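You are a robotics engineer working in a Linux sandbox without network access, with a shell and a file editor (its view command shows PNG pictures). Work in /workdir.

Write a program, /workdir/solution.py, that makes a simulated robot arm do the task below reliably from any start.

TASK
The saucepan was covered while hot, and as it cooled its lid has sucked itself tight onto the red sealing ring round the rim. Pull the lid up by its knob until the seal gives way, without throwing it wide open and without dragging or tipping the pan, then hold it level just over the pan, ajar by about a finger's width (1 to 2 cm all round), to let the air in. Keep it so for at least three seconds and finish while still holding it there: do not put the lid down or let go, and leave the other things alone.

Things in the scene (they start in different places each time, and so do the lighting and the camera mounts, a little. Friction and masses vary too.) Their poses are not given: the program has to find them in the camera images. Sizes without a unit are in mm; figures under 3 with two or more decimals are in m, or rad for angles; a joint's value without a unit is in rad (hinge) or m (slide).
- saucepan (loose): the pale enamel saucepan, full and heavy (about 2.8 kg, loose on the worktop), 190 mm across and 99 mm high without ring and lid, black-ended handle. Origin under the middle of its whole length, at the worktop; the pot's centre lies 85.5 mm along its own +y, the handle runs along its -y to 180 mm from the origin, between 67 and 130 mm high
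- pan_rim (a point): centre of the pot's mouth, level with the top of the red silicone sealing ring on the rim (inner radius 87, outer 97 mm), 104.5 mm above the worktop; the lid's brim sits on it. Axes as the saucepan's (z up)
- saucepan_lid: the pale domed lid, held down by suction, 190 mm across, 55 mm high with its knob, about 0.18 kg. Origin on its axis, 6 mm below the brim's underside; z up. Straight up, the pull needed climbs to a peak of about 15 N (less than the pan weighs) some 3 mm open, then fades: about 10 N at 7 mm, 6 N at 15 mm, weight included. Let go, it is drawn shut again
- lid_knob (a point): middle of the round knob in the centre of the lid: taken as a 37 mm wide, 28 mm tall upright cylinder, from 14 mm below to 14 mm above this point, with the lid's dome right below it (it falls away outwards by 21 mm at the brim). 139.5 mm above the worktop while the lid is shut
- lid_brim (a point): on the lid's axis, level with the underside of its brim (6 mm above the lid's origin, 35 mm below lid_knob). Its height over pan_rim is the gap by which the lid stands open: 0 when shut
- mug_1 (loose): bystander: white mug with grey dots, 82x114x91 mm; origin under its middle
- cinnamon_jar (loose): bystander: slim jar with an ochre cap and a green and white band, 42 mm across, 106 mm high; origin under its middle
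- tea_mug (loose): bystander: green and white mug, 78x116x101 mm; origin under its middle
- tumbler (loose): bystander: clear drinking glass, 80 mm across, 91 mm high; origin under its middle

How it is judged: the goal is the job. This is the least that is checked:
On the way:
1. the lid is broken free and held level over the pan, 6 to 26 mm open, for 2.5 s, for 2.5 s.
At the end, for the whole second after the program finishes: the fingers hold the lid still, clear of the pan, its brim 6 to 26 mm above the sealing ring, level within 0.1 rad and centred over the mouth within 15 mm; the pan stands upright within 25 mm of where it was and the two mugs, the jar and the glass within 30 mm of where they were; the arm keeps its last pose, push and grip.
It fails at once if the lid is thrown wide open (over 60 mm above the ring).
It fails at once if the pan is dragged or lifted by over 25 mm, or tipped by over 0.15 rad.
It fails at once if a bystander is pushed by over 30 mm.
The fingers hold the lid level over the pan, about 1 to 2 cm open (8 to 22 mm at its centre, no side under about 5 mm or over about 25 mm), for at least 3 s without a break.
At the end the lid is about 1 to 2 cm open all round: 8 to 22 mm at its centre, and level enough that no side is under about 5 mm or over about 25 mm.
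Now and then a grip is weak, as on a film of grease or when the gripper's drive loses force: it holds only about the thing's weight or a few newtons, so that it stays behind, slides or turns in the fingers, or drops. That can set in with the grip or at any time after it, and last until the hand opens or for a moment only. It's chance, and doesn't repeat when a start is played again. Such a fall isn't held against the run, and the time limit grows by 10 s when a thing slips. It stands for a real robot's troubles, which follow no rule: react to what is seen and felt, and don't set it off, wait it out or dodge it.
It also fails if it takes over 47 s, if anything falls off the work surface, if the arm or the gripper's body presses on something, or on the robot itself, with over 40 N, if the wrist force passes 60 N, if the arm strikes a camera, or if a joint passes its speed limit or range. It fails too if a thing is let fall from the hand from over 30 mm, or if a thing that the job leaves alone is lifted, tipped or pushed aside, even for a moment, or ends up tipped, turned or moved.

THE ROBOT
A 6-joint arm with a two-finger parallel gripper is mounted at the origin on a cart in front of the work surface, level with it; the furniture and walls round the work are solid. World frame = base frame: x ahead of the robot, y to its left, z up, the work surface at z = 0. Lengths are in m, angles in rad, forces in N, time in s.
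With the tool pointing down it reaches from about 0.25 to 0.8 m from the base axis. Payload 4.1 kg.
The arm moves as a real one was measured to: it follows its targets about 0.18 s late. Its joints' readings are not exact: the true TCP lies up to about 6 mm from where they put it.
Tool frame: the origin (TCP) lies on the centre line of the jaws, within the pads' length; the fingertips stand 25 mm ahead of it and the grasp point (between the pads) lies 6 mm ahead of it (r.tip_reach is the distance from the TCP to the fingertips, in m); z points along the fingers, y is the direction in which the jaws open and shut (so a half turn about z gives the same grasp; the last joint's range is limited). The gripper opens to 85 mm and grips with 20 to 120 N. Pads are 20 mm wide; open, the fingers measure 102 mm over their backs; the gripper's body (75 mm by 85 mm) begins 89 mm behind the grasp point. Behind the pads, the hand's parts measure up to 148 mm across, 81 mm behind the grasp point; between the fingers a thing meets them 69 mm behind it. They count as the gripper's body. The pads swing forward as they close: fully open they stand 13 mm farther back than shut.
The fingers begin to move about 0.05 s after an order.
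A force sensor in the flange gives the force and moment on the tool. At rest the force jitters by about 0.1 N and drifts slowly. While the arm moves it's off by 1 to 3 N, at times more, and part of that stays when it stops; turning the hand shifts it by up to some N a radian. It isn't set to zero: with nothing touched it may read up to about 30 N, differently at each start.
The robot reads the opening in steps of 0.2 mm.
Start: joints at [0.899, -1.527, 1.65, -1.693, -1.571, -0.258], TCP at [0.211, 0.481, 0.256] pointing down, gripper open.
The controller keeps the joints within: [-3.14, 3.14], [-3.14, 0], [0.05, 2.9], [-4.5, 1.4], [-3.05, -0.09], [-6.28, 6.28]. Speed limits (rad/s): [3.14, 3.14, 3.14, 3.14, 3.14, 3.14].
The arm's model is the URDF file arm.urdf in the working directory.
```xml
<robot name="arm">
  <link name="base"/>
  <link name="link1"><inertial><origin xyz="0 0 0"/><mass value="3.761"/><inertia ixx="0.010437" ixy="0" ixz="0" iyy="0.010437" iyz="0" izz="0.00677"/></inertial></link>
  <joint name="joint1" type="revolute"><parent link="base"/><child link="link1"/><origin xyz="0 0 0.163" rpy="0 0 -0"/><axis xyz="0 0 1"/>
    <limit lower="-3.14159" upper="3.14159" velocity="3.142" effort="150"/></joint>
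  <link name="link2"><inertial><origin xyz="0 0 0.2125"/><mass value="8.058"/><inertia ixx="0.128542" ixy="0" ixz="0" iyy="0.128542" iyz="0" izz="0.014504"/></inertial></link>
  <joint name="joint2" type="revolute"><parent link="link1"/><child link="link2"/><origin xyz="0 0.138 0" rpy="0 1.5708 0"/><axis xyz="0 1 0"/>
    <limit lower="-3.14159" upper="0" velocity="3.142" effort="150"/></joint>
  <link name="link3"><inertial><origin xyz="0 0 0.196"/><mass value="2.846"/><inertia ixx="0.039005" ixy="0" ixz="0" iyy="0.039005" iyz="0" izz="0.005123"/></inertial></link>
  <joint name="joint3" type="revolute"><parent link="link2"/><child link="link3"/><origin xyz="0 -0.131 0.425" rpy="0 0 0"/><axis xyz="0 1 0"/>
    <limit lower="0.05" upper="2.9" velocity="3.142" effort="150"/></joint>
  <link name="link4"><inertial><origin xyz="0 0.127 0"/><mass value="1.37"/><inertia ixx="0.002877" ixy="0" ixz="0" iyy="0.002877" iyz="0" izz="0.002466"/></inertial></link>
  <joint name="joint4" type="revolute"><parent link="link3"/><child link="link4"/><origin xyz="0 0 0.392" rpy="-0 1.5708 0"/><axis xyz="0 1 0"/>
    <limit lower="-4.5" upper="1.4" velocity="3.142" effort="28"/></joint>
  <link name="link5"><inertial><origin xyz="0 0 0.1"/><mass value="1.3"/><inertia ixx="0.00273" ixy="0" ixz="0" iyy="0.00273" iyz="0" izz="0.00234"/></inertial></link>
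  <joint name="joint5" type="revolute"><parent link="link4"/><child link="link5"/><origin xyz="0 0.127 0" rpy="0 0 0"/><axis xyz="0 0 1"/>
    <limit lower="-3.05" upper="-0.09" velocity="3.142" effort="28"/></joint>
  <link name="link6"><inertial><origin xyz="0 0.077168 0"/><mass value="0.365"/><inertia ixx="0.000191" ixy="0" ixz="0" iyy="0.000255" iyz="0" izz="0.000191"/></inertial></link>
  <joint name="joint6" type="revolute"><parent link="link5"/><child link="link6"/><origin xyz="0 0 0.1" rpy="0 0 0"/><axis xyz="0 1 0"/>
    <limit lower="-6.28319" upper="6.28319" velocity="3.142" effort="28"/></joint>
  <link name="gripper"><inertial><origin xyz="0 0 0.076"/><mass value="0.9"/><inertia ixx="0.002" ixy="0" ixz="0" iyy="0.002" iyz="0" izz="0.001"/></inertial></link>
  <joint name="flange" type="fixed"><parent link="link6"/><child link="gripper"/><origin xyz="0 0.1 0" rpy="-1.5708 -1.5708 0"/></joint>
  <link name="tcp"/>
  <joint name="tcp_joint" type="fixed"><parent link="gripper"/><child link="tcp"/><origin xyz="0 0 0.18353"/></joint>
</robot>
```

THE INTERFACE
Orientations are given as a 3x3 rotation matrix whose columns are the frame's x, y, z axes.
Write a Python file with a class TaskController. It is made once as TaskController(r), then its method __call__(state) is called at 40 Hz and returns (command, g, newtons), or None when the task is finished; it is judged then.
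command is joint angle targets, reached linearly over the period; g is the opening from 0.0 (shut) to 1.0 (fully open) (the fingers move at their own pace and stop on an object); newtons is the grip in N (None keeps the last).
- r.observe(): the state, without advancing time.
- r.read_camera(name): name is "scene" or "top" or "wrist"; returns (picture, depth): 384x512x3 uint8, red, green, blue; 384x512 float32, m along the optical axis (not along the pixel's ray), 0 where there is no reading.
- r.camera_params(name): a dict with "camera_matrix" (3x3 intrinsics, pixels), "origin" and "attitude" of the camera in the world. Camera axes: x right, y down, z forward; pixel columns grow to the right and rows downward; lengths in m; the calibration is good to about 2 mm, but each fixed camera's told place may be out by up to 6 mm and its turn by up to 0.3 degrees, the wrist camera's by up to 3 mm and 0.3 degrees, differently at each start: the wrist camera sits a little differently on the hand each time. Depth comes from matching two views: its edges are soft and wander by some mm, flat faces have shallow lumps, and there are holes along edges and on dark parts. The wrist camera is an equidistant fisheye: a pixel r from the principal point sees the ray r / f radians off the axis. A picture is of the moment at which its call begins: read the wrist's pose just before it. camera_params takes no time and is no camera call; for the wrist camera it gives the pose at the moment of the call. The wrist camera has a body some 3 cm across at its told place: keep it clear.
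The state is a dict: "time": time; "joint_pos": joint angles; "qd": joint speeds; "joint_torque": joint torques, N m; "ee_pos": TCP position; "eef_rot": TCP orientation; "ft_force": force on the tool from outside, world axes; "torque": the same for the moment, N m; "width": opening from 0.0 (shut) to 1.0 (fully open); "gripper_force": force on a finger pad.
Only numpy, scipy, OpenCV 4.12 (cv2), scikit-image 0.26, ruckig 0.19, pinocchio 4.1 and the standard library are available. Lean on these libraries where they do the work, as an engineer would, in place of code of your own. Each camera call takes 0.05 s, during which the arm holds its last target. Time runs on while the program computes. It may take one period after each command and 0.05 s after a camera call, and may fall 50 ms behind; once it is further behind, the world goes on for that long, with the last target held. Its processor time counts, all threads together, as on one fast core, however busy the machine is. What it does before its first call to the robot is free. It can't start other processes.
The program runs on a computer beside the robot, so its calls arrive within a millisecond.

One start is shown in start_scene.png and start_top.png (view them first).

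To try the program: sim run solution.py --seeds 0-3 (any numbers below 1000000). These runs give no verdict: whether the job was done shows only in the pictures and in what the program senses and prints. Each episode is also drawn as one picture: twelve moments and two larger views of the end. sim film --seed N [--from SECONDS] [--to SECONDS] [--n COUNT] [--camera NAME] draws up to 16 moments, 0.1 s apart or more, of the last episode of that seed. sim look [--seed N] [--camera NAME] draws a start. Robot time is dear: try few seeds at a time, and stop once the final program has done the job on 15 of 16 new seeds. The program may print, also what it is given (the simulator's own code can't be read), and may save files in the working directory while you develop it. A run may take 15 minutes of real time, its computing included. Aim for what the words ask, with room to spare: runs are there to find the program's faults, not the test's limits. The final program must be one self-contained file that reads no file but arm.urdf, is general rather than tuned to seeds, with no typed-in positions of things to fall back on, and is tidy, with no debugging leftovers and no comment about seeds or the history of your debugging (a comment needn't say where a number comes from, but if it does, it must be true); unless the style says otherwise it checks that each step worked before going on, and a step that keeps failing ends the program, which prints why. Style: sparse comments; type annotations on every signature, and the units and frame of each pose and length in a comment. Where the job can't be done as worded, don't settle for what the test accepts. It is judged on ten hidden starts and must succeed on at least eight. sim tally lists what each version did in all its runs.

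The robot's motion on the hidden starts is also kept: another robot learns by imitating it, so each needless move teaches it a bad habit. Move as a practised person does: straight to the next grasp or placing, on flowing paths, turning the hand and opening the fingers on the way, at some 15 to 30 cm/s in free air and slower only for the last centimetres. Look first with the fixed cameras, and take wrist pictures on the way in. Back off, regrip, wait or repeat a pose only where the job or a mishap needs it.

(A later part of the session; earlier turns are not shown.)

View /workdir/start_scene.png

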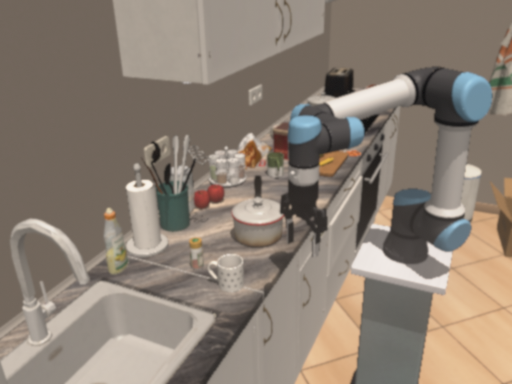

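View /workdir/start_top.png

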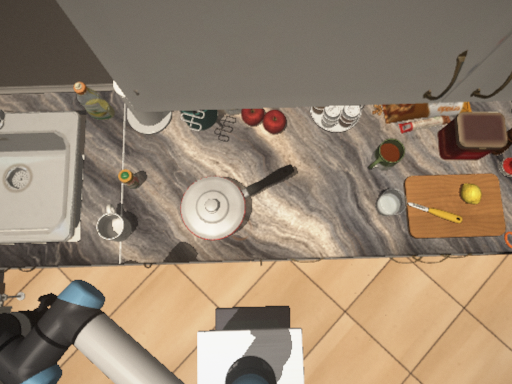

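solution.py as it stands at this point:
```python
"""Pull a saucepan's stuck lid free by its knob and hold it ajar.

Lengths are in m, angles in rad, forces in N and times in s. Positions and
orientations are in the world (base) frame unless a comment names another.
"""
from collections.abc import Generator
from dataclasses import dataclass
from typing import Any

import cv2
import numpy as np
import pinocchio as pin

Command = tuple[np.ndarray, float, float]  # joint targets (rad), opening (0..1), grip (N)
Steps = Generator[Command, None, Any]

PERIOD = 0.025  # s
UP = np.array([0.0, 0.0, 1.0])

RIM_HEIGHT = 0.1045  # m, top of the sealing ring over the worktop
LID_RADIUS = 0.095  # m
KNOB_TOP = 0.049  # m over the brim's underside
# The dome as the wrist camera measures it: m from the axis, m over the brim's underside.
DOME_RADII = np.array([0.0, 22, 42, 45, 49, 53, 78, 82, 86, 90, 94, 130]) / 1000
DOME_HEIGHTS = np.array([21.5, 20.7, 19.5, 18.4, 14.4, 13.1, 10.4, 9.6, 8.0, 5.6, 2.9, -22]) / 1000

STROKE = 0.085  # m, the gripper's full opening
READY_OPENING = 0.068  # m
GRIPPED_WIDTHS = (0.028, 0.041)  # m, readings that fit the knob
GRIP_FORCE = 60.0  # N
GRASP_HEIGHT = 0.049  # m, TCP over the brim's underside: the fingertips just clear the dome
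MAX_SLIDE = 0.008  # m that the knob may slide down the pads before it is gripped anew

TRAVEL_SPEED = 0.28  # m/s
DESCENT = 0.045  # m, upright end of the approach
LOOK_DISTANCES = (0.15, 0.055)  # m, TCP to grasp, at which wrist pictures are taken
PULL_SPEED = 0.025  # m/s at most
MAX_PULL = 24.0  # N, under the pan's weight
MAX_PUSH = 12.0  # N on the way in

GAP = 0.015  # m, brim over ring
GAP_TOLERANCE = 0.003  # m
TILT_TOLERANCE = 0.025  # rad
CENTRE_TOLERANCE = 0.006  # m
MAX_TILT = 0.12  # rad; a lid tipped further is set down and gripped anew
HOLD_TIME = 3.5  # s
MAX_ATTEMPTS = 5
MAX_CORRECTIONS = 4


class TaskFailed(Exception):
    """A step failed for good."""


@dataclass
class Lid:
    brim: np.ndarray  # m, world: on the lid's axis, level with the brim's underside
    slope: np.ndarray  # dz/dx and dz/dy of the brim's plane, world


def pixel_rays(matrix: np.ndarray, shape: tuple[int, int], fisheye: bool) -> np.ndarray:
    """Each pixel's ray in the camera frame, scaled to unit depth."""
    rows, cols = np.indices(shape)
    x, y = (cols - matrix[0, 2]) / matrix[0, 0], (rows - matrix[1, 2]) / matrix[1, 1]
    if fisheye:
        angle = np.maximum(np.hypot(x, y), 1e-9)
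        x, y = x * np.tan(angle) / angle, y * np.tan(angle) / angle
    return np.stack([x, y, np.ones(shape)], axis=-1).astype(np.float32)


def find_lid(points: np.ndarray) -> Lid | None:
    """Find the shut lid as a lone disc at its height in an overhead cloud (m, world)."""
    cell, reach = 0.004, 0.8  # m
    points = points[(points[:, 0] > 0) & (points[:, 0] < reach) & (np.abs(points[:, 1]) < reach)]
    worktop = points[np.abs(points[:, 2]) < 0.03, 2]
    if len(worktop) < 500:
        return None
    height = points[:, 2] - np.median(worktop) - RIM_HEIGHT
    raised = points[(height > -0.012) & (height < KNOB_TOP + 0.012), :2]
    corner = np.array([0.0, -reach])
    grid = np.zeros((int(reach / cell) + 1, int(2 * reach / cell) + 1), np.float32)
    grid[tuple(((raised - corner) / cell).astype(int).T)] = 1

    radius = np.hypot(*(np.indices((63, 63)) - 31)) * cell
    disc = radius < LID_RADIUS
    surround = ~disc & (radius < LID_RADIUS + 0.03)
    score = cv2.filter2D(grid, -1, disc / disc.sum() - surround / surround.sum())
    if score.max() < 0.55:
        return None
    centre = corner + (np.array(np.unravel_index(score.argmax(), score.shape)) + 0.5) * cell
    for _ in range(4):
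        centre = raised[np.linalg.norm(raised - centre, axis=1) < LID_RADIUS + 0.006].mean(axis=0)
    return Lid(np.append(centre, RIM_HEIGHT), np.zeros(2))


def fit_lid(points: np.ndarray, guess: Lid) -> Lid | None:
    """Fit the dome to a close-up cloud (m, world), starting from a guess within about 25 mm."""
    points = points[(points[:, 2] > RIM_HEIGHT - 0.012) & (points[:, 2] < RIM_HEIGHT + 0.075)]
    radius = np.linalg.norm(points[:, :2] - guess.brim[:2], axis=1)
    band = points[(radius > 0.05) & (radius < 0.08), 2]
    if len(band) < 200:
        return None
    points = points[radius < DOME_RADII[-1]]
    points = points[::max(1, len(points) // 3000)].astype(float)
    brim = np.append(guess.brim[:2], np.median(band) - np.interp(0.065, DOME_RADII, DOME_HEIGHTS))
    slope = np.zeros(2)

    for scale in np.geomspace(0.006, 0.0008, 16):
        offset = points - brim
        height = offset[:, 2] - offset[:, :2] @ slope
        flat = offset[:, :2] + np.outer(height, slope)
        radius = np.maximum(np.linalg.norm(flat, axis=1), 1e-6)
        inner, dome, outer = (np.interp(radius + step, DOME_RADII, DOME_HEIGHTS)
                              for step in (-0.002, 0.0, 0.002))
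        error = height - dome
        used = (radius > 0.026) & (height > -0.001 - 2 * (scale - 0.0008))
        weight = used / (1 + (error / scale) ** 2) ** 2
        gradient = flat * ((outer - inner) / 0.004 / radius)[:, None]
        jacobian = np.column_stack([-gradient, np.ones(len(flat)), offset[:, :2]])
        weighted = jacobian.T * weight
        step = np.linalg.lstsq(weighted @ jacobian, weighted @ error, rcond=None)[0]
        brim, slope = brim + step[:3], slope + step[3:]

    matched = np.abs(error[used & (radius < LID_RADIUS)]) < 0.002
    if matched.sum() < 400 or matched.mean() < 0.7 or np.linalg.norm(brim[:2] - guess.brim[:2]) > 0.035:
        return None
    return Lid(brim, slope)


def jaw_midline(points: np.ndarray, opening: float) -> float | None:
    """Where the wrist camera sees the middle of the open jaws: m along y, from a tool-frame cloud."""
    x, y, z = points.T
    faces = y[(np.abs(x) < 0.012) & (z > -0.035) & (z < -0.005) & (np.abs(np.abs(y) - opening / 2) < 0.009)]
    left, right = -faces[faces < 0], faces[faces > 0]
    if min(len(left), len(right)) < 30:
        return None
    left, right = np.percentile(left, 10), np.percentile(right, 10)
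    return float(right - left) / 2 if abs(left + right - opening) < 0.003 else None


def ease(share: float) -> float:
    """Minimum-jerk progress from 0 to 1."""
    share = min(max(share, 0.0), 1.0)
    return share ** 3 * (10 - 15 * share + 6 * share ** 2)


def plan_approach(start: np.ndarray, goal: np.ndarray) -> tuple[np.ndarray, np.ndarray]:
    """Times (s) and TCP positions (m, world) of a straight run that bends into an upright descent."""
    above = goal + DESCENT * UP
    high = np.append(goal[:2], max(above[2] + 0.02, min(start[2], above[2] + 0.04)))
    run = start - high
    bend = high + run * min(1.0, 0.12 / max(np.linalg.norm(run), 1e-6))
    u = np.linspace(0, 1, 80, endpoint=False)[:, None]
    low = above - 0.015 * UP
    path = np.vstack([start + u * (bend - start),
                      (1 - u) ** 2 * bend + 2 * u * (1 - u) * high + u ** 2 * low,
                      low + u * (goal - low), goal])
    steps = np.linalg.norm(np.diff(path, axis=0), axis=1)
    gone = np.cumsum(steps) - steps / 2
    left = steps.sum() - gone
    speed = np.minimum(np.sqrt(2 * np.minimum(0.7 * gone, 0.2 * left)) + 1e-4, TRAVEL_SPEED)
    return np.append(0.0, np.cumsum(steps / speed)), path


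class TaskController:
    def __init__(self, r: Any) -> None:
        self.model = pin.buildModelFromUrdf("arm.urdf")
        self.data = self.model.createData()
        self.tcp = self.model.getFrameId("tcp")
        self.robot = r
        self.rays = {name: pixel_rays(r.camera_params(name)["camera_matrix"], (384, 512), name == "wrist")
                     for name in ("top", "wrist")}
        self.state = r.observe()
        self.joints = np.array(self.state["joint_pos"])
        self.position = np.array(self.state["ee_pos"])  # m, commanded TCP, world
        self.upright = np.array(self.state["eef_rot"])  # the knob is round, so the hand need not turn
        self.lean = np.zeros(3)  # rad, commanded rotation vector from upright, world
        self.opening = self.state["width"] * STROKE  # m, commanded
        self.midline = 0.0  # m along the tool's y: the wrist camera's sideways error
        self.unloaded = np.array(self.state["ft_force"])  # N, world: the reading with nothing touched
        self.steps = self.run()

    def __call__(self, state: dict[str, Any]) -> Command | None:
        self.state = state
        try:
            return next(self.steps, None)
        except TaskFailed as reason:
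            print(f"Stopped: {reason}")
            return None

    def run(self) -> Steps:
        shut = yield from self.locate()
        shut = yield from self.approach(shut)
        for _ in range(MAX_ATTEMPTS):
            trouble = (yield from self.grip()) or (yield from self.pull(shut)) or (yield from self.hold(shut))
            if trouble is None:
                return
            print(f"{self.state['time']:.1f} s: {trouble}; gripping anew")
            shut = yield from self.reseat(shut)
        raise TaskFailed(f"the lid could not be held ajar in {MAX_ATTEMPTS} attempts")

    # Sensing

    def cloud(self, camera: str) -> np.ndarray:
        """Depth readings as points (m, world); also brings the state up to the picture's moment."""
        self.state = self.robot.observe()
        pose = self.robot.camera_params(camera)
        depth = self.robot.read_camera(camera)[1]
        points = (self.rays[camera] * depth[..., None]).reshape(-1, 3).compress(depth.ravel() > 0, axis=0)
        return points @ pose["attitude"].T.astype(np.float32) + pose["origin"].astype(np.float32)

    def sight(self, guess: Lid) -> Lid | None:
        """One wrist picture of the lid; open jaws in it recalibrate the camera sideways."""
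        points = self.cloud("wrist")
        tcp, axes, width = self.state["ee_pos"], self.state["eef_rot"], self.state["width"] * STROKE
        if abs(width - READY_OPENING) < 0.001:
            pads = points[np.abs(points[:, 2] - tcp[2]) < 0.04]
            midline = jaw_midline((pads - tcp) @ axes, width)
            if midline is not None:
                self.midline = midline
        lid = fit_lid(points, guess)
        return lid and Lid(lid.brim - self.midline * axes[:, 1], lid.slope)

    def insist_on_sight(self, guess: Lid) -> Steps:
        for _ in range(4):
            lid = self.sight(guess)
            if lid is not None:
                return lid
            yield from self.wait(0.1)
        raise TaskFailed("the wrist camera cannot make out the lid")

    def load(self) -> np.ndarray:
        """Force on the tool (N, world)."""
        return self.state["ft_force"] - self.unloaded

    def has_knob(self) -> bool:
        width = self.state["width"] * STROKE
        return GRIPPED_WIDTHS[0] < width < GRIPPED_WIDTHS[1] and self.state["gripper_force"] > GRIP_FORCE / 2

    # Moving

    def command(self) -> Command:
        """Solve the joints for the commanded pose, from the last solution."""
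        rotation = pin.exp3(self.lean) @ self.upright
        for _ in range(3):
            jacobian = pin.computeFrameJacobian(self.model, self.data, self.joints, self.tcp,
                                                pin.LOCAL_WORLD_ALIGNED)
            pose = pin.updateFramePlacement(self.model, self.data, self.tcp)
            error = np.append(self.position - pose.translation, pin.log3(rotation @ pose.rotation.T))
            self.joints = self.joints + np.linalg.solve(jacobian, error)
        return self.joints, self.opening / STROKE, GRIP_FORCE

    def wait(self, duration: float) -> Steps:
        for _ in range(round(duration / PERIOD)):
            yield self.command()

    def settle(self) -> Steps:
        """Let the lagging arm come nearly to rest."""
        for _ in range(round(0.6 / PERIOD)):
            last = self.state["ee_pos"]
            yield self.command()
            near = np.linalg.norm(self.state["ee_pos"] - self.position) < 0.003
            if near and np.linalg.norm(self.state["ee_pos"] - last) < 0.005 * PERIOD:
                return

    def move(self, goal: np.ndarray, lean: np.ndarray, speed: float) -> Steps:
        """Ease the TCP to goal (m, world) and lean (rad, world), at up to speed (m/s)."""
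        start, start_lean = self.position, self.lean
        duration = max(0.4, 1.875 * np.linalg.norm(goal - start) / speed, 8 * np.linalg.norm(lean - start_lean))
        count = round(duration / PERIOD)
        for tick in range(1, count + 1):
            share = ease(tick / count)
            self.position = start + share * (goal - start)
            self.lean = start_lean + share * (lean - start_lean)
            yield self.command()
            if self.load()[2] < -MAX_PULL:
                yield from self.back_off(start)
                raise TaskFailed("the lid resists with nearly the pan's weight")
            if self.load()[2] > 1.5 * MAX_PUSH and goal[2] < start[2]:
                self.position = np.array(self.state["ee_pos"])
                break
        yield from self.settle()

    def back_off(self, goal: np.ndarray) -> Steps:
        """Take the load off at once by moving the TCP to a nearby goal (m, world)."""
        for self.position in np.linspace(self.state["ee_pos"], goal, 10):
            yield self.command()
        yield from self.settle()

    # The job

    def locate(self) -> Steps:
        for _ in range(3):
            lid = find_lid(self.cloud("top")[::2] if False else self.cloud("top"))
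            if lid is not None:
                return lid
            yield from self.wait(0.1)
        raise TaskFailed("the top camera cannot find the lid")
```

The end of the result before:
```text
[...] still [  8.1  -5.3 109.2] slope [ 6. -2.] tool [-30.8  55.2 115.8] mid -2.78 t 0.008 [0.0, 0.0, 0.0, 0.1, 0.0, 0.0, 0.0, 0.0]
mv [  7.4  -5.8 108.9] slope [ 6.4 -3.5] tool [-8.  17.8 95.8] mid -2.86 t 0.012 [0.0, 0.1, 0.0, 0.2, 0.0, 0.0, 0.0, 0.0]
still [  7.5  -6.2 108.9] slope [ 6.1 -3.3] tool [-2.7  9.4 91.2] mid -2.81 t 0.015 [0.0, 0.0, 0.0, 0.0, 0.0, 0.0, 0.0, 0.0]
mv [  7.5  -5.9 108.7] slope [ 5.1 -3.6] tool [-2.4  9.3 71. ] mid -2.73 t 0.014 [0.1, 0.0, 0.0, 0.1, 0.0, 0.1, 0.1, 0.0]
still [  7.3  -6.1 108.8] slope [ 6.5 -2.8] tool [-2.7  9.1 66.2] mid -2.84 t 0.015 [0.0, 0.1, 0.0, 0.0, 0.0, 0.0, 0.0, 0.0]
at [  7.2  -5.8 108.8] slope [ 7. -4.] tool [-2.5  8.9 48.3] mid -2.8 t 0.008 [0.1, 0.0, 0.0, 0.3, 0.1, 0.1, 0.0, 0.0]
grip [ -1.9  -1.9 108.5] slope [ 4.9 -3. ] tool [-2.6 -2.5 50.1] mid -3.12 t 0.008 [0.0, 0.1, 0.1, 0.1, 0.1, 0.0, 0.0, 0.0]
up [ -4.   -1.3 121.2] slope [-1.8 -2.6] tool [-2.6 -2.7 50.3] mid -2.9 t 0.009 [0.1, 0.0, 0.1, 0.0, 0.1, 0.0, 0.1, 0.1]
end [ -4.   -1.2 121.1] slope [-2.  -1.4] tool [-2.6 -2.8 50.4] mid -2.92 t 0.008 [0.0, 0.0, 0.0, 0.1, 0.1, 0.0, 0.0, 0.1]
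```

```bash
cd /workdir; python - <<'E'
s=open('solution.py').read()
head=s[:s.index('def plan_approach')]
head=head.replace('''TRAVEL_SPEED = 0.28  # m/s
DESCENT = 0.045  # m, upright end of the approach
LOOK_DISTANCES = (0.15, 0.055)  # m, TCP to grasp, at which wrist pictures are taken
PULL_SPEED = 0.025  # m/s at most
MAX_PULL = 24.0  # N, under the pan's weight
MAX_PUSH = 12.0  # N on the way in
''','''TRAVEL_SPEED = 0.28  # m/s
NEAR_SPEED = 0.06  # m/s, empty hand at the knob
PULL_SPEED = 0.03  # m/s, lid in hand
DESCENT = 0.03  # m, upright end of the approach
LOOK_DISTANCE = 0.085  # m from the grasp, where the wrist camera corrects the aim
MAX_BUMP = 12.0  # N on the empty hand
MAX_LOAD = 28.0  # N with the lid in hand
MAX_FREE_PULL = 13.0  # N; more than this with the hand raised means the seal still holds
''').replace('''MAX_TILT = 0.12''','''MAX_CREEP = 0.001  # m in the last second of the hold
MAX_TILT = 0.12''')
body='''def plan_approach(start: np.ndarray, goal: np.ndarray) -> np.ndarray:
    """TCP positions (m, world), one per period, of a straight run that bends into an upright descent."""
    low, corner = goal + DESCENT * UP, goal + (DESCENT + 0.055) * UP
    run = start - corner
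    bend = corner + run * min(0.5, 0.12 / np.linalg.norm(run))
    u = np.linspace(0, 1, 300, endpoint=False)[:, None]
    path = np.vstack([start + u * (bend - start),
                      (1 - u) ** 2 * bend + 2 * u * (1 - u) * corner + u ** 2 * low,
                      low + u * (goal - low), goal])
    lengths = np.linalg.norm(np.diff(path, axis=0), axis=1)
    gone = np.cumsum(lengths) - lengths / 2
    speeding, braking = 0.7, 0.2  # m/s^2
    speed = np.sqrt(2 * np.minimum(speeding * gone, braking * (lengths.sum() - gone)))
    times = np.append(0.0, np.cumsum(lengths / np.minimum(speed, TRAVEL_SPEED)))
    ticks = np.arange(PERIOD, times[-1] + PERIOD, PERIOD)
    return np.column_stack([np.interp(ticks, times, axis) for axis in path.T])


class TaskController:
    def __init__(self, r: Any) -> None:
        self.model = pin.buildModelFromUrdf("arm.urdf")
        self.data = self.model.createData()
        self.tcp = self.model.getFrameId("tcp")
        self.robot = r
        self.rays = {name: pixel_rays(r.camera_params(name)["camera_matrix"], (384, 512), name == "wrist")
                     for name in ("top", "wrist")}
        self.state = r.observe()
        self.joints = np.array(self.state["joint_pos"])  # rad, commanded
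        self.position = np.array(self.state["ee_pos"])  # m, commanded TCP, world
        self.upright = np.array(self.state["eef_rot"])  # world; the knob is round, so the hand need not turn
        self.lean = np.zeros(3)  # rad, commanded rotation vector from upright, world
        self.opening = self.state["width"] * STROKE  # m, commanded
        self.midline = 0.0  # m along the tool's y: the wrist camera's sideways error
        self.unloaded = np.array(self.state["ft_force"])  # N, world: the reading with nothing touched
        self.steps = self.run()

    def __call__(self, state: dict[str, Any]) -> Command | None:
        self.state = state
        try:
            return next(self.steps, None)
        except TaskFailed as reason:
            print(f"Stopped: {reason}")
            return None

    # The job. grip, pull and hold return what went wrong, or None.

    def run(self) -> Steps:
        lid = yield from self.locate()
        lid = yield from self.approach(lid)
        shut = yield from self.line_up(lid)
        for attempt in range(MAX_ATTEMPTS):
            if attempt:
                yield from self.set_down(shut)
                yield from self.line_up(shut)
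            trouble = (yield from self.grip()) or (yield from self.pull(shut)) or (yield from self.hold(shut))
            if trouble is None:
                return
            print(f"{self.state['time']:.1f} s: {trouble}")
        raise TaskFailed(f"the lid could not be held ajar in {MAX_ATTEMPTS} attempts")

    def locate(self) -> Steps:
        for _ in range(3):
            lid = find_lid(self.cloud("top"))
            if lid is not None:
                return lid
            yield from self.wait(0.1)
        raise TaskFailed("the top camera cannot find the lid")

    def approach(self, lid: Lid) -> Steps:
        """Sweep to the knob, blending in the wrist camera's correction on the way down."""
        goal = lid.brim + GRASP_HEIGHT * UP
        self.opening = READY_OPENING
        shift, since_look = None, 0.0
        for point in plan_approach(self.position, goal):
            if shift is None and np.linalg.norm(point - goal) < LOOK_DISTANCE:
                lid = yield from self.look(lid)
                shift = lid.brim + GRASP_HEIGHT * UP - goal
            if shift is not None:
                since_look += PERIOD
                point = point + ease(since_look / 0.45) * shift
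            self.position = point
            yield self.command()
            if self.load() > MAX_BUMP:
                self.position = np.array(self.state["ee_pos"])
                if shift is None:
                    yield self.command()
                    raise TaskFailed("the hand met something on its way to the pan")
                yield from self.move(self.position + 0.01 * UP, self.lean, NEAR_SPEED, np.inf)
                return lid
        yield from self.settle()
        return lid

    def line_up(self, lid: Lid) -> Steps:
        """Check that the open jaws stand round the knob, and bring them there if not."""
        for _ in range(4):
            lid = yield from self.look(lid)
            self.unloaded = np.array(self.state["ft_force"])
            goal = lid.brim + GRASP_HEIGHT * UP
            miss = goal - self.state["ee_pos"]
            if np.linalg.norm(miss) < 0.003 and not self.lean.any():
                self.position = goal
                return lid
            if np.linalg.norm(miss[:2]) > 0.008:
                goal[2] = max(goal[2], self.position[2])
            yield from self.move(goal, np.zeros(3), NEAR_SPEED, MAX_BUMP)
        raise TaskFailed("the jaws cannot be brought round the knob")

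    def grip(self) -> Steps:
        self.opening = 0.0
        for _ in range(round(1.2 / PERIOD)):
            width = self.width()
            yield self.command()
            if self.state["gripper_force"] > 0.8 * GRIP_FORCE and abs(self.width() - width) < 0.0003:
                return None if self.spans_knob() else "the fingers closed on something other than the knob"
        return "the grip did not tighten"

    def pull(self, shut: Lid) -> Steps:
        """Draw the lid straight up through the seal's peak, slowly enough not to jerk it."""
        goal = np.append(shut.brim[:2], self.state["ee_pos"][2] + GAP)
        arrived = yield from self.move(goal, self.lean, PULL_SPEED, MAX_LOAD)
        return None if arrived and self.load() < MAX_FREE_PULL else "the seal did not give way"

    def hold(self, shut: Lid) -> Steps:
        """Watch the lid until it has stood ajar, level and still for HOLD_TIME; trim its pose if it shifts."""
        target = shut.brim + GAP * UP
        lid, corrections = shut, 0
        steady: list[tuple[float, np.ndarray]] = []  # s, and the brim's position (m, world)
        while True:
            lid = yield from self.look(lid)
            now, tcp = self.state["time"], self.state["ee_pos"]
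            miss, tilt = target - lid.brim, lid.slope - shut.slope
            if not self.spans_knob() or tcp[2] - lid.brim[2] > GRASP_HEIGHT + MAX_SLIDE:
                return "the knob slid in the fingers"
            if np.linalg.norm(tilt) > MAX_TILT:
                return "the lid tipped in the fingers"
            if (abs(miss[2]) > GAP_TOLERANCE or np.linalg.norm(miss[:2]) > CENTRE_TOLERANCE
                    or np.linalg.norm(tilt) > TILT_TOLERANCE):
                corrections += 1
                if corrections > MAX_CORRECTIONS:
                    return "the lid keeps shifting in the fingers"
                turn = np.array([-tilt[1], tilt[0], 0.0])
                goal = self.position + miss + np.cross(turn, tcp - lid.brim)
                if not (yield from self.move(goal, self.lean + turn, PULL_SPEED, MAX_LOAD)):
                    return "the lid caught on the pan"
                steady.clear()
                continue
            steady.append((now, lid.brim))
            creep = max(np.linalg.norm(brim - lid.brim) for time, brim in steady if time > now - 1.0)
            if now - steady[0][0] >= HOLD_TIME and creep < MAX_CREEP:
                print(f"Holding the lid {1000 * (GAP - miss[2]):.1f} mm open, "
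                      f"tilted {np.linalg.norm(tilt):.3f} rad, for {now - steady[0][0]:.1f} s")
                return None
            if now - steady[0][0] > 2 * HOLD_TIME:
                return "the lid does not come to rest"
            yield from self.wait(0.2)

    def set_down(self, shut: Lid) -> Steps:
        """Lower the lid onto the ring, if it is off it, and open the jaws for a fresh grip."""
        lid = yield from self.look(shut)
        clearance = lid.brim[2] - shut.brim[2] - LID_RADIUS * np.linalg.norm(lid.slope - shut.slope)
        if clearance > 0.002:
            goal = self.position + np.append(shut.brim[:2] - lid.brim[:2], -clearance)
            yield from self.move(goal, self.lean, PULL_SPEED, MAX_LOAD)
        self.opening = READY_OPENING
        for _ in range(round(1.5 / PERIOD)):
            yield self.command()
            if self.width() > READY_OPENING - 0.002:
                return
        raise TaskFailed("the fingers do not open")

    # Sensing

    def cloud(self, camera: str) -> np.ndarray:
        """Depth readings as points (m, world); also brings the state up to the picture's moment."""
        self.state = self.robot.observe()
        pose = self.robot.camera_params(camera)
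        depth = self.robot.read_camera(camera)[1]
        points = (self.rays[camera] * depth[..., None]).reshape(-1, 3).compress(depth.ravel() > 0, axis=0)
        return points @ pose["attitude"].T.astype(np.float32) + pose["origin"].astype(np.float32)

    def look(self, guess: Lid) -> Steps:
        """Measure the lid with the wrist camera; open jaws in the picture recalibrate it sideways."""
        for _ in range(4):
            points = self.cloud("wrist")
            tcp, axes = self.state["ee_pos"], self.state["eef_rot"]
            if abs(self.width() - READY_OPENING) < 0.001:
                pads = points[np.abs(points[:, 2] - tcp[2]) < 0.04]
                midline = jaw_midline((pads - tcp) @ axes, self.width())
                if midline is not None:
                    self.midline = midline
            lid = fit_lid(points, guess)
            if lid is not None:
                return Lid(lid.brim - self.midline * axes[:, 1], lid.slope)
            yield from self.wait(0.1)
        raise TaskFailed("the wrist camera cannot make out the lid")

    def load(self) -> float:
        """Size of the force on the tool (N)."""
        return float(np.linalg.norm(self.state["ft_force"] - self.unloaded))

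    def width(self) -> float:
        """Measured opening (m)."""
        return self.state["width"] * STROKE

    def spans_knob(self) -> bool:
        return GRIPPED_WIDTHS[0] < self.width() < GRIPPED_WIDTHS[1]

    # Moving

    def command(self) -> Command:
        """Solve the joints for the commanded pose, from the last solution."""
        rotation = pin.exp3(self.lean) @ self.upright
        for _ in range(3):
            jacobian = pin.computeFrameJacobian(self.model, self.data, self.joints, self.tcp,
                                                pin.LOCAL_WORLD_ALIGNED)
            pose = pin.updateFramePlacement(self.model, self.data, self.tcp)
            error = np.append(self.position - pose.translation, pin.log3(rotation @ pose.rotation.T))
            self.joints = self.joints + np.linalg.solve(jacobian, error)
        return self.joints, self.opening / STROKE, GRIP_FORCE

    def wait(self, duration: float) -> Steps:
        for _ in range(round(duration / PERIOD)):
            yield self.command()

    def settle(self) -> Steps:
        """Let the lagging arm come nearly to rest."""
        for _ in range(round(0.6 / PERIOD)):
            last = self.state["ee_pos"]
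            yield self.command()
            near = np.linalg.norm(self.state["ee_pos"] - self.position) < 0.002
            if near and np.linalg.norm(self.state["ee_pos"] - last) < 0.01 * PERIOD:
                return

    def move(self, goal: np.ndarray, lean: np.ndarray, speed: float, max_load: float) -> Steps:
        """Ease the TCP to goal (m, world) and lean (rad, world) at up to speed (m/s).

        Stops short and returns False if the force passes max_load (N).
        """
        start, start_lean = self.position, self.lean
        duration = max(0.4, 1.875 * np.linalg.norm(goal - start) / speed, 8 * np.linalg.norm(lean - start_lean))
        count = round(duration / PERIOD)
        for tick in range(1, count + 1):
            share = ease(tick / count)
            self.position = start + share * (goal - start)
            self.lean = start_lean + share * (lean - start_lean)
            yield self.command()
            if self.load() > max_load:
                self.position = np.array(self.state["ee_pos"])
                yield from self.wait(0.3)
                return False
        yield from self.settle()
        return True
'''
open('solution.py','w').write(head+body)
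E
cat > dev/mklog.py <<'E'
import sys
s=open('/workdir/solution.py').read()
s+='''

import pickle, time as _t
_Base=TaskController
class TaskController(_Base):
    def __init__(s,r):
        super().__init__(r); s.log=[]; s.looks=[]; s.t0=None
    def look(s,g):
        l=yield from super().look(g)
        s.looks.append((s.state['time'],l.brim,l.slope,s.midline,s.state['ee_pos']))
        return l
    def __call__(s,st):
        o=super().__call__(st)
        s.log.append((st,s.position.copy(),s.opening,s.unloaded.copy()))
        if o is None:
            pickle.dump((s.log,s.looks,(s.robot.camera_params('scene'),)+tuple(s.robot.read_camera('scene'))),open('/workdir/dev/log_%d.pkl'%(s.looks[0][1][1]*1e4),'wb'))
            print('log',int(s.looks[0][1][1]*1e4))
            return None
        #INJECT
        return o
'''
if len(sys.argv)>2: s=s.replace('#INJECT',open(sys.argv[2]).read().strip())
open(sys.argv[1],'w').write(s)
E
python dev/mklog.py dev/logged.py; sim run dev/logged.py --seeds 1-3
cat > dev/show.py <<'E'
import pickle,sys,numpy as np
np.set_printoptions(precision=1,suppress=True,linewidth=200)
log,looks,sc=pickle.load(open(sys.argv[1],'rb'))
n=int(sys.argv[2]);b=looks[1][1]
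if n:
  for i in range(1,len(log),n):
    st,p,o,u=log[i];s0=log[i-1][0]
    if st['time']<float(sys.argv[3]): print('%.2f'%st['time'],(p-b)*1e3,(st['ee_pos']-b)*1e3,'v %.0f'%(np.linalg.norm(st['ee_pos']-s0['ee_pos'])/(st['time']-s0['time'])*1e3),'w %.1f gf %.0f'%(st['width']*85,st['gripper_force']),st['eef_rot'].T@(st['ft_force']-u))
for t,br,sl,m,e in looks: print('%.2f'%t,(br-b)*1e3,sl*1e3,'mid %.1f'%(m*1e3),(e-br)*1e3)
E
for f in dev/log_*; do python dev/show.py $f 0; done; python dev/show.py $(ls dev/log_*|head -1) 2 5.5 | head -110
```

```text
seed 1: ran (9.15 s)
  peaks (forces smoothed over 0.04 s; joint_speed as a share of its limit): {'wrist_N': 15.36, 'joint_speed': 0.19}
  printed:
    Holding the lid 14.4 mm open, tilted 0.002 rad, for 3.5 s
    log 1610
seed 2: ran (9.75 s)
  peaks (forces smoothed over 0.04 s; joint_speed as a share of its limit): {'wrist_N': 15.62, 'joint_speed': 0.21}
  printed:
    Holding the lid 14.4 mm open, tilted 0.002 rad, for 3.5 s
    log -206
seed 3: ran (9.77 s)
  peaks (forces smoothed over 0.04 s; joint_speed as a share of its limit): {'wrist_N': 15.19, 'joint_speed': 0.22}
  printed:
    Holding the lid 14.3 mm open, tilted 0.003 rad, for 3.5 s
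    log -397
seed 1 drawn, picture: /workdir/pics/film_14_1.png
seed 2 drawn, picture: /workdir/pics/film_14_2.png
seed 3 drawn, picture: /workdir/pics/film_14_3.png
3 run
2.27 [1.1 1.2 0.7] [10.6 -7.4] mid -0.3 [-45.1  68.2 129.4]
3.48 [0. 0. 0.] [ 8.7 -6. ] mid -0.4 [ 1.1  1.2 50.4]
4.85 [-0.1 -0.3 13.4] [ 6.8 -6.1] mid -0.4 [-0.2  0.4 49.9]
5.10 [-0.1 -0.4 14.3] [ 6.6 -5.9] mid -0.4 [-0.2  0.5 49.9]
5.35 [ 0.1 -0.4 14.3] [ 5.7 -4.1] mid -0.4 [-0.4  0.5 49.9]
5.60 [-0.  -0.4 14.3] [ 6.3 -5.3] mid -0.4 [-0.3  0.5 49.9]
5.85 [ 0.2 -0.2 14.4] [ 5.5 -6. ] mid -0.4 [-0.5  0.3 49.9]
6.10 [ 0.2 -0.4 14.3] [ 5.6 -5.1] mid -0.4 [-0.5  0.5 49.9]
6.35 [ 0.2 -0.3 14.3] [ 5.8 -5.8] mid -0.4 [-0.6  0.4 49.9]
6.60 [-0.1 -0.2 14.3] [ 6.5 -5.7] mid -0.4 [-0.2  0.3 49.9]
6.85 [ 0.1 -0.3 14.3] [ 6.2 -6. ] mid -0.4 [-0.4  0.4 49.9]
7.10 [-0.1 -0.3 14.3] [ 6.5 -6. ] mid -0.4 [-0.2  0.4 49.9]
7.35 [-0.  -0.2 14.4] [ 6.3 -6.2] mid -0.4 [-0.3  0.3 49.9]
7.60 [-0.1 -0.3 14.3] [ 6.7 -5.9] mid -0.4 [-0.2  0.3 49.9]
7.85 [ 0.  -0.2 14.3] [ 6.  -6.3] mid -0.4 [-0.3  0.3 49.9]
8.10 [-0.  -0.2 14.3] [ 6.4 -6.2] mid -0.4 [-0.3  0.3 49.9]
8.35 [-0.1 -0.3 14.4] [ 6.6 -6.3] mid -0.4 [-0.2  0.4 49.9]
2.27 [1.3 0.9 0.6] [ 3.5 -4.8] mid -0.9 [-47.1  68.  128.2]
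3.48 [0. 0. 0.] [ 4.1 -6.2] mid -0.9 [ 1.3  0.9 50.4]
4.88 [-0.  -0.1 13.7] [ 1.5 -6.7] mid -0.9 [-0.3  0.2 49.9]
5.12 [-0.1 -0.  14.3] [ 1.1 -6.7] mid -0.9 [-0.2  0.1 49.9]
5.38 [-0.1 -0.2 14.4] [ 1.6 -5.7] mid -0.9 [-0.2  0.3 49.9]
5.62 [-0.1 -0.2 14.4] [ 1.1 -6.6] mid -0.9 [-0.2  0.3 49.9]
5.88 [-0.1 -0.1 14.3] [ 1.3 -5.8] mid -0.9 [-0.2  0.2 49.9]
6.12 [-0.1 -0.1 14.4] [ 1.4 -6.2] mid -0.9 [-0.2  0.2 49.9]
6.38 [-0.1 -0.2 14.4] [ 2.1 -7.2] mid -0.9 [-0.1  0.3 49.9]
6.62 [-0.1 -0.3 14.4] [ 1.4 -6.2] mid -0.9 [-0.2  0.4 49.9]
6.88 [ 0.  -0.  14.4] [ 1.1 -6.8] mid -0.9 [-0.3  0.1 49.9]
7.12 [-0.1 -0.  14.4] [ 1.2 -6.6] mid -0.9 [-0.2  0.1 49.9]
7.38 [-0.1 -0.1 14.4] [ 1.1 -6.4] mid -0.9 [-0.2  0.2 49.9]
7.62 [-0.1 -0.3 14.4] [ 1.3 -5.7] mid -0.9 [-0.2  0.4 49.9]
7.88 [-0.1 -0.2 14.4] [ 1.8 -6.4] mid -0.9 [-0.1  0.3 50. ]
8.12 [ 0.1 -0.1 14.3] [ 0.8 -5.8] mid -0.9 [-0.3  0.2 50. ]
8.38 [-0.1 -0.3 14.3] [ 1.4 -5.5] mid -0.9 [-0.2  0.4 50. ]
1.65 [0.8 1.3 0.6] [ 6.  -1.3] mid -2.8 [-63.1  65.5 129.9]
2.85 [0. 0. 0.] [ 6.  -3.3] mid -2.8 [ 0.8  1.3 50.4]
4.25 [-0.3 -0.6 13.7] [ 3.6 -2.7] mid -2.8 [ 0.   0.5 49.9]
4.50 [-0.2 -0.6 14.3] [ 2.9 -2.8] mid -2.8 [-0.1  0.5 49.8]
4.75 [-0.4 -0.4 14.4] [ 3.3 -3.6] mid -2.8 [ 0.1  0.3 49.9]
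5.00 [-0.1 -0.5 14.4] [ 3.  -2.3] mid -2.8 [-0.2  0.5 49.8]
5.25 [-0.2 -0.5 14.4] [ 3.1 -3.3] mid -2.8 [-0.1  0.4 49.9]
5.50 [-0.2 -0.4 14.4] [ 2.6 -3.6] mid -2.8 [-0.1  0.4 49.9]
5.75 [-0.4 -0.4 14.4] [ 4.1 -3.2] mid -2.8 [ 0.1  0.4 49.9]
6.00 [-0.3 -0.4 14.4] [ 4.4 -3. ] mid -2.8 [ 0.   0.4 49.9]
6.25 [ 0.  -0.4 14.4] [ 2.8 -4.2] mid -2.8 [-0.3  0.3 49.9]
6.50 [-0.2 -0.5 14.4] [ 3.4 -2.8] mid -2.8 [-0.1  0.5 49.9]
6.75 [-0.5 -0.4 14.4] [ 3.9 -3.9] mid -2.8 [ 0.2  0.3 49.9]
7.00 [-0.2 -0.5 14.4] [ 3.7 -3.4] mid -2.8 [-0.1  0.4 49.8]
7.25 [-0.2 -0.5 14.4] [ 3.5 -2.6] mid -2.8 [-0.1  0.5 49.9]
7.50 [-0.3 -0.2 14.4] [ 4.1 -4.1] mid -2.8 [ 0.   0.2 49.9]
7.75 [-0.4 -0.4 14.4] [ 4.2 -3.3] mid -2.8 [ 0.1  0.4 49.9]
0.07 [-324.3  501.1  148.5] [-325.2  502.5  148.5] v 0 w 85.0 gf 0 [-0.2 -0.1  0. ]
0.12 [-322.5  498.3  148.4] [-325.2  502.5  148.5] v 3 w 82.6 gf 0 [ 0.2 -0.2  0. ]
0.17 [-319.7  494.   148.2] [-324.9  502.1  148.5] v 13 w 75.3 gf 0 [ 0.1 -0.4 -0.2]
0.23 [-316.   488.3  148. ] [-324.2  501.   148.4] v 31 w 68.7 gf 0 [ 0.2 -0.4 -0.1]
0.28 [-311.3  481.1  147.7] [-322.9  498.8  148.3] v 57 w 68.0 gf 0 [-0.2 -0.8  0.3]
0.33 [-305.7  472.4  147.4] [-320.7  495.6  148.2] v 86 w 68.0 gf 0 [ 0.1 -0.8  0.5]
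0.38 [-299.2  462.3  147.1] [-317.7  491.   148.1] v 117 w 68.0 gf 0 [ 0.6 -1.1  0.9]
0.42 [-291.7  450.8  146.7] [-313.8  485.1  147.9] v 150 w 68.0 gf 0 [-0.2 -1.   0.8]
0.47 [-284.1  439.   146.2] [-308.9  477.8  147.7] v 185 w 68.0 gf 0 [ 1.4 -0.6  0.4]
0.53 [-276.5  427.3  145.8] [-303.1  469.1  147.4] v 217 w 68.0 gf 0 [ 0.1 -0.4 -0.1]
0.57 [-268.9  415.5  145.4] [-296.6  459.2  147.1] v 241 w 68.0 gf 0 [ 1.  -0.8 -0.6]
0.62 [-261.3  403.8  145. ] [-289.6  448.7  146.7] v 257 w 68.0 gf 0 [ 1.2 -0.2 -0.6]
0.68 [-253.7  392.   144.6] [-282.4  437.6  146.4] v 267 w 68.0 gf 0 [ 0.7 -0.5  1. ]
0.72 [-246.1  380.3  144.2] [-274.9  426.3  146. ] v 272 w 68.0 gf 0 [-1.  -0.2 -0.3]
0.78 [-238.5  368.6  143.7] [-267.4  414.8  145.6] v 276 w 68.0 gf 0 [-0.7  0.3 -0.4]
0.82 [-230.9  356.8  143.3] [-259.9  403.2  145.1] v 277 w 68.0 gf 0 [ 0.1  0.2 -0.6]
0.88 [-223.3  345.1  142.9] [-252.3  391.5  144.7] v 278 w 68.0 gf 0 [-0.2  1.1 -0.4]
0.93 [-215.7  333.3  142.5] [-244.7  379.9  144.3] v 279 w 68.0 gf 0 [-0.4 -0.2 -0.3]
0.97 [-208.   321.6  142.1] [-237.1  368.1  143.9] v 279 w 68.0 gf 0 [ 0.4 -0.4 -1.8]
1.02 [-200.4  309.8  141.7] [-229.5  356.4  143.4] v 280 w 68.0 gf 0 [ 0.2  0.  -1. ]
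1.07 [-192.8  298.1  141.2] [-221.9  344.7  143. ] v 279 w 68.0 gf 0 [-1.  -0.1 -0.7]
1.12 [-185.2  286.3  140.8] [-214.4  333.   142.6] v 279 w 68.0 gf 0 [-0.6  0.2 -0.5]
1.18 [-177.6  274.6  140.4] [-206.8  321.3  142.2] v 279 w 68.0 gf 0 [-0.8 -0.6  0.1]
1.23 [-170.   262.8  140. ] [-199.2  309.6  141.7] v 279 w 68.0 gf 0 [-0.7 -0.6 -0.9]
1.27 [-162.4  251.1  139.6] [-191.6  297.9  141.3] v 280 w 68.0 gf 0 [-1.1 -0.2 -0.4]
1.32 [-154.8  239.4  139.2] [-184.   286.2  140.9] v 280 w 68.0 gf 0 [-0.8 -0.4  0.8]
1.38 [-147.2  227.6  138.7] [-176.4  274.4  140.5] v 279 w 68.0 gf 0 [-0.8  0.8  1. ]
1.43 [-139.6  215.9  138.3] [-168.8  262.7  140. ] v 279 w 68.0 gf 0 [-1.   0.9  1.4]
1.48 [-132.   204.1  137.9] [-161.2  251.   139.6] v 279 w 68.0 gf 0 [-0.2  0.1  1.9]
1.52 [-124.4  192.4  137.5] [-153.6  239.3  139.2] v 280 w 68.0 gf 0 [0.5 0.6 1.1]
1.57 [-116.8  180.6  137.1] [-146.   227.5  138.7] v 280 w 68.0 gf 0 [ 0.5 -0.8 -0.5]
1.62 [-109.2  168.9  136.7] [-138.4  215.8  138.3] v 279 w 68.0 gf 0 [-0.8 -0.2  1.2]
1.68 [-101.5  157.1  136.2] [-130.8  204.1  137.9] v 279 w 68.0 gf 0 [ 0.  -0.3  0.3]
1.73 [-93.9 145.4 135.8] [-123.2  192.4  137.5] v 280 w 68.0 gf 0 [-0.7  0.4  1.5]
1.77 [-86.3 133.6 135.4] [-115.6  180.6  137.1] v 280 w 68.0 gf 0 [-0.3 -0.1  0. ]
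1.82 [-78.7 121.9 135. ] [-108.   168.9  136.7] v 280 w 68.0 gf 0 [0.3 0.7 0.7]
1.88 [-71.3 110.4 134.6] [-100.4  157.2  136.3] v 280 w 68.0 gf 0 [-0.9  0.4 -0.7]
1.93 [-64.1  99.3 134.1] [-92.9 145.4 135.9] v 280 w 68.0 gf 0 [-0.6 -0.9  0. ]
1.98 [-57.1  88.6 133.4] [-85.3 133.8 135.5] v 278 w 68.0 gf 0 [-0.  -0.4  1.3]
2.02 [-50.5  78.3 132.2] [-77.9 122.2 135.1] v 273 w 68.0 gf 0 [-0.  -0.4  0.1]
2.08 [-44.2  68.6 130.7] [-70.6 110.9 134.6] v 267 w 68.0 gf 0 [-0.1  0.3  1. ]
2.12 [-38.2  59.3 128.8] [-63.5 100.  133.9] v 259 w 68.0 gf 0 [ 0.  -0.1  0.1]
2.17 [-32.5  50.5 126.5] [-56.7  89.4 132.9] v 250 w 68.0 gf 0 [ 0.2  0.3 -0.3]
2.23 [-27.1  42.2 123.6] [-50.2  79.2 131.7] v 241 w 68.0 gf 0 [-0.1 -0.5  0.4]
2.27 [-22.2  34.5 120.2] [-44.   69.4 130.1] v 231 w 68.0 gf 0 [0.1 0.7 0.1]
2.38 [-17.5  27.4 116.3] [-33.1  52.3 125.9] v 179 w 68.0 gf 0 [-0.9  0.3  0.3]
2.42 [-13.   20.8 112.1] [-29.1  45.9 123.9] v 153 w 68.0 gf 0 [ 0.2 -1.  -0.3]
2.48 [ -8.9  14.8 107.4] [-25.1  39.7 121.6] v 157 w 68.0 gf 0 [-0.7 -0.5  0.8]
2.52 [ -5.2   9.7 102.4] [-20.9  33.4 118.6] v 164 w 68.0 gf 0 [ 0.1 -0.4 -0.4]
2.58 [-2.3  5.8 96.9] [-16.8  27.1 115. ] v 167 w 68.0 gf 0 [-0.  -0.  -1.4]
2.62 [-0.3  3.1 91.3] [-12.7  21.2 110.9] v 165 w 68.0 gf 0 [-1.   1.  -0.5]
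2.67 [ 0.8  1.7 85.5] [ -9.   15.8 106.3] v 157 w 68.0 gf 0 [-0.6 -0.4 -0.2]
2.73 [ 1.1  1.2 79.9] [ -5.9  11.3 101.3] v 146 w 68.0 gf 0 [0.6 1.5 0.1]
2.77 [ 1.1  1.2 74.7] [-3.4  7.7 96. ] v 136 w 68.0 gf 0 [0.4 0.6 0.4]
2.83 [ 1.1  1.2 69.9] [-1.6  5.2 90.6] v 123 w 68.0 gf 0 [-1.1 -0.6  0.5]
2.88 [ 1.1  1.2 65.7] [-0.5  3.6 85.1] v 114 w 68.0 gf 0 [-0.3 -0.1  0.6]
2.92 [ 1.1  1.2 61.9] [ 0.2  2.6 79.9] v 105 w 68.0 gf 0 [ 0.3 -0.1  0.6]
2.98 [ 1.1  1.2 58.7] [ 0.6  2.  75. ] v 97 w 68.0 gf 0 [-0.7  0.8  0.1]
3.02 [ 1.1  1.2 55.9] [ 0.8  1.7 70.5] v 87 w 68.0 gf 0 [-1.   0.8  0.2]
3.08 [ 1.1  1.2 53.7] [ 1.   1.5 66.3] v 82 w 68.0 gf 0 [-0.7  0.5  0. ]
3.12 [ 1.1  1.2 52. ] [ 1.   1.4 62.7] v 70 w 68.0 gf 0 [-0.4  0.3  0.3]
3.17 [ 1.1  1.2 50.7] [ 1.1  1.3 59.5] v 60 w 68.0 gf 0 [-0.5  0.8 -0.3]
3.23 [ 1.1  1.2 50. ] [ 1.1  1.3 56.8] v 51 w 68.0 gf 0 [-0.6  0.6 -0.2]
3.27 [ 1.1  1.2 49.7] [ 1.1  1.3 54.6] v 41 w 68.0 gf 0 [-0.6  0.5  0.2]
3.33 [ 1.1  1.2 49.7] [ 1.1  1.2 52.9] v 30 w 68.0 gf 0 [-0.5  0.9 -0.8]
3.38 [ 1.1  1.2 49.7] [ 1.1  1.2 51.6] v 22 w 68.0 gf 0 [-0.2  0.9 -0.7]
3.42 [ 1.1  1.2 49.7] [ 1.1  1.2 50.9] v 14 w 68.0 gf 0 [-0.3  1.2 -0.3]
3.48 [ 0.  0. 49.] [ 1.1  1.2 50.4] v 8 w 68.0 gf 0 [0. 0. 0.]
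3.58 [ 0.  0. 49.] [ 1.1  1.2 49.9] v 2 w 68.0 gf 0 [ 0.1  0.2 -0.3]
3.62 [ 0.  0. 49.] [ 0.9  1.  49.7] v 9 w 62.1 gf 0 [-0.4  0.5 -0.1]
3.67 [ 0.  0. 49.] [ 0.6  0.7 49.5] v 11 w 54.6 gf 0 [-0.5  0.   0. ]
3.73 [ 0.  0. 49.] [ 0.4  0.4 49.3] v 7 w 47.3 gf 0 [-0.4 -0.3 -0.1]
3.77 [ 0.  0. 49.] [ 0.2  0.3 49.2] v 4 w 39.8 gf 0 [-0.1 -0.5 -0.2]
3.83 [ 0.  0. 49.] [ 0.3  0.1 49.6] v 20 w 33.4 gf 61 [ -0.1  -5.4 -14.9]
3.88 [ 0.  0. 49.] [ 0.4  0.1 49.7] v 1 w 33.4 gf 61 [ 1.1 -2.  -9.1]
3.92 [ 0.   0.  49.1] [ 0.4  0.1 49.7] v 1 w 33.4 gf 61 [ 1.4 -1.8 -9.2]
3.98 [ 0.   0.  49.4] [ 0.4  0.1 49.7] v 0 w 33.4 gf 61 [ 1.4 -1.7 -8.9]
4.03 [ 0.  0. 50.] [ 0.4  0.1 49.7] v 0 w 33.4 gf 61 [ 1.5 -1.1 -7.5]
4.08 [ 0.   0.  50.7] [ 0.4  0.1 49.8] v 1 w 33.4 gf 61 [ 2.   0.5 -4.6]
4.12 [ 0.   0.  51.7] [ 0.3  0.1 49.8] v 3 w 33.4 gf 60 [ 0.7  0.2 -1.1]
4.17 [ 0.   0.  52.9] [ 0.1  0.  49.9] v 6 w 33.4 gf 60 [-0.2 -0.6  2.7]
4.22 [ 0.   0.  54.3] [-0.2  0.1 50.2] v 8 w 33.4 gf 60 [ 0.3 -0.8  5.5]
4.28 [ 0.   0.  55.7] [-0.4  0.1 50.7] v 12 w 33.4 gf 61 [ 0.2 -0.2  8.8]
4.33 [ 0.   0.  57.3] [-0.5  0.1 51.4] v 15 w 33.2 gf 61 [ 0.3  0.3 13.1]
4.38 [ 0.   0.  58.8] [-0.7  0.2 52.2] v 18 w 33.2 gf 61 [ 0.4  0.1 15.5]
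4.42 [ 0.   0.  60.2] [-0.8  0.2 53.3] v 23 w 33.2 gf 61 [ 0.4 -0.2 16.1]
4.47 [ 0.   0.  61.5] [-0.8  0.3 54.6] v 28 w 33.2 gf 61 [ 1.  -0.3 14.4]
4.53 [ 0.   0.  62.5] [-0.7  0.2 56.2] v 32 w 33.2 gf 61 [ 0.4 -1.  11.7]
4.58 [ 0.   0.  63.4] [-0.6  0.2 57.8] v 31 w 33.2 gf 61 [ 1.  -0.6  9.3]
4.62 [ 0.   0.  64.1] [-0.5  0.1 59.2] v 29 w 33.2 gf 61 [-0.  -0.4  8.7]
4.67 [ 0.   0.  64.5] [-0.4  0.1 60.5] v 25 w 33.2 gf 62 [-0.2 -0.3  7.6]
4.72 [ 0.   0.  64.7] [-0.4  0.1 61.6] v 21 w 33.2 gf 62 [0.2 0.3 7.4]
4.78 [ 0.   0.  64.8] [-0.3  0.1 62.5] v 16 w 33.2 gf 62 [0.4 0.6 7.7]
4.83 [ 0.   0.  64.8] [-0.3  0.1 63.1] v 12 w 33.2 gf 62 [ 0.6 -0.1  7.4]
4.92 [ 0.   0.  64.8] [-0.3  0.1 63.8] v 6 w 33.2 gf 62 [0.  0.  6.8]
4.97 [ 0.   0.  64.8] [-0.3  0.1 64. ] v 3 w 33.2 gf 62 [-0.  -0.   6.9]
5.03 [ 0.   0.  64.8] [-0.3  0.1 64.1] v 2 w 33.2 gf 62 [0.2 0.3 6.9]
5.08 [ 0.   0.  64.8] [-0.3  0.1 64.2] v 1 w 33.2 gf 62 [ 0.4 -0.1  6.8]
5.17 [ 0.   0.  64.8] [-0.3  0.1 64.2] v 0 w 33.2 gf 62 [ 0.4 -0.1  6.9]
5.22 [ 0.   0.  64.8] [-0.3  0.1 64.2] v 1 w 33.2 gf 62 [ 0.2 -0.2  6.9]
5.28 [ 0.   0.  64.8] [-0.3  0.1 64.2] v 1 w 33.2 gf 62 [0.1 0.  6.7]
5.33 [ 0.   0.  64.8] [-0.3  0.1 64.2] v 0 w 33.2 gf 62 [0.2 0.1 6.7]
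5.42 [ 0.   0.  64.8] [-0.3  0.1 64.2] v 0 w 33.2 gf 62 [ 0.2 -0.   6.8]
5.47 [ 0.   0.  64.8] [-0.3  0.1 64.2] v 0 w 33.2 gf 62 [0.3 0.2 6.7]
2.27 [1.1 1.2 0.7] [10.6 -7.4] mid -0.3 [-45.1  68.2 129.4]
3.48 [0. 0. 0.] [ 8.7 -6. ] mid -0.4 [ 1.1  1.2 50.4]
4.85 [-0.1 -0.3 13.4] [ 6.8 -6.1] mid -0.4 [-0.2  0.4 49.9]
5.10 [-0.1 -0.4 14.3] [ 6.6 -5.9] mid -0.4 [-0.2  0.5 49.9]
5.35 [ 0.1 -0.4 14.3] [ 5.7 -4.1] mid -0.4 [-0.4  0.5 49.9]
5.60 [-0.  -0.4 14.3] [ 6.3 -5.3] mid -0.4 [-0.3  0.5 49.9]
```

View /workdir/pics/film_14_1.png

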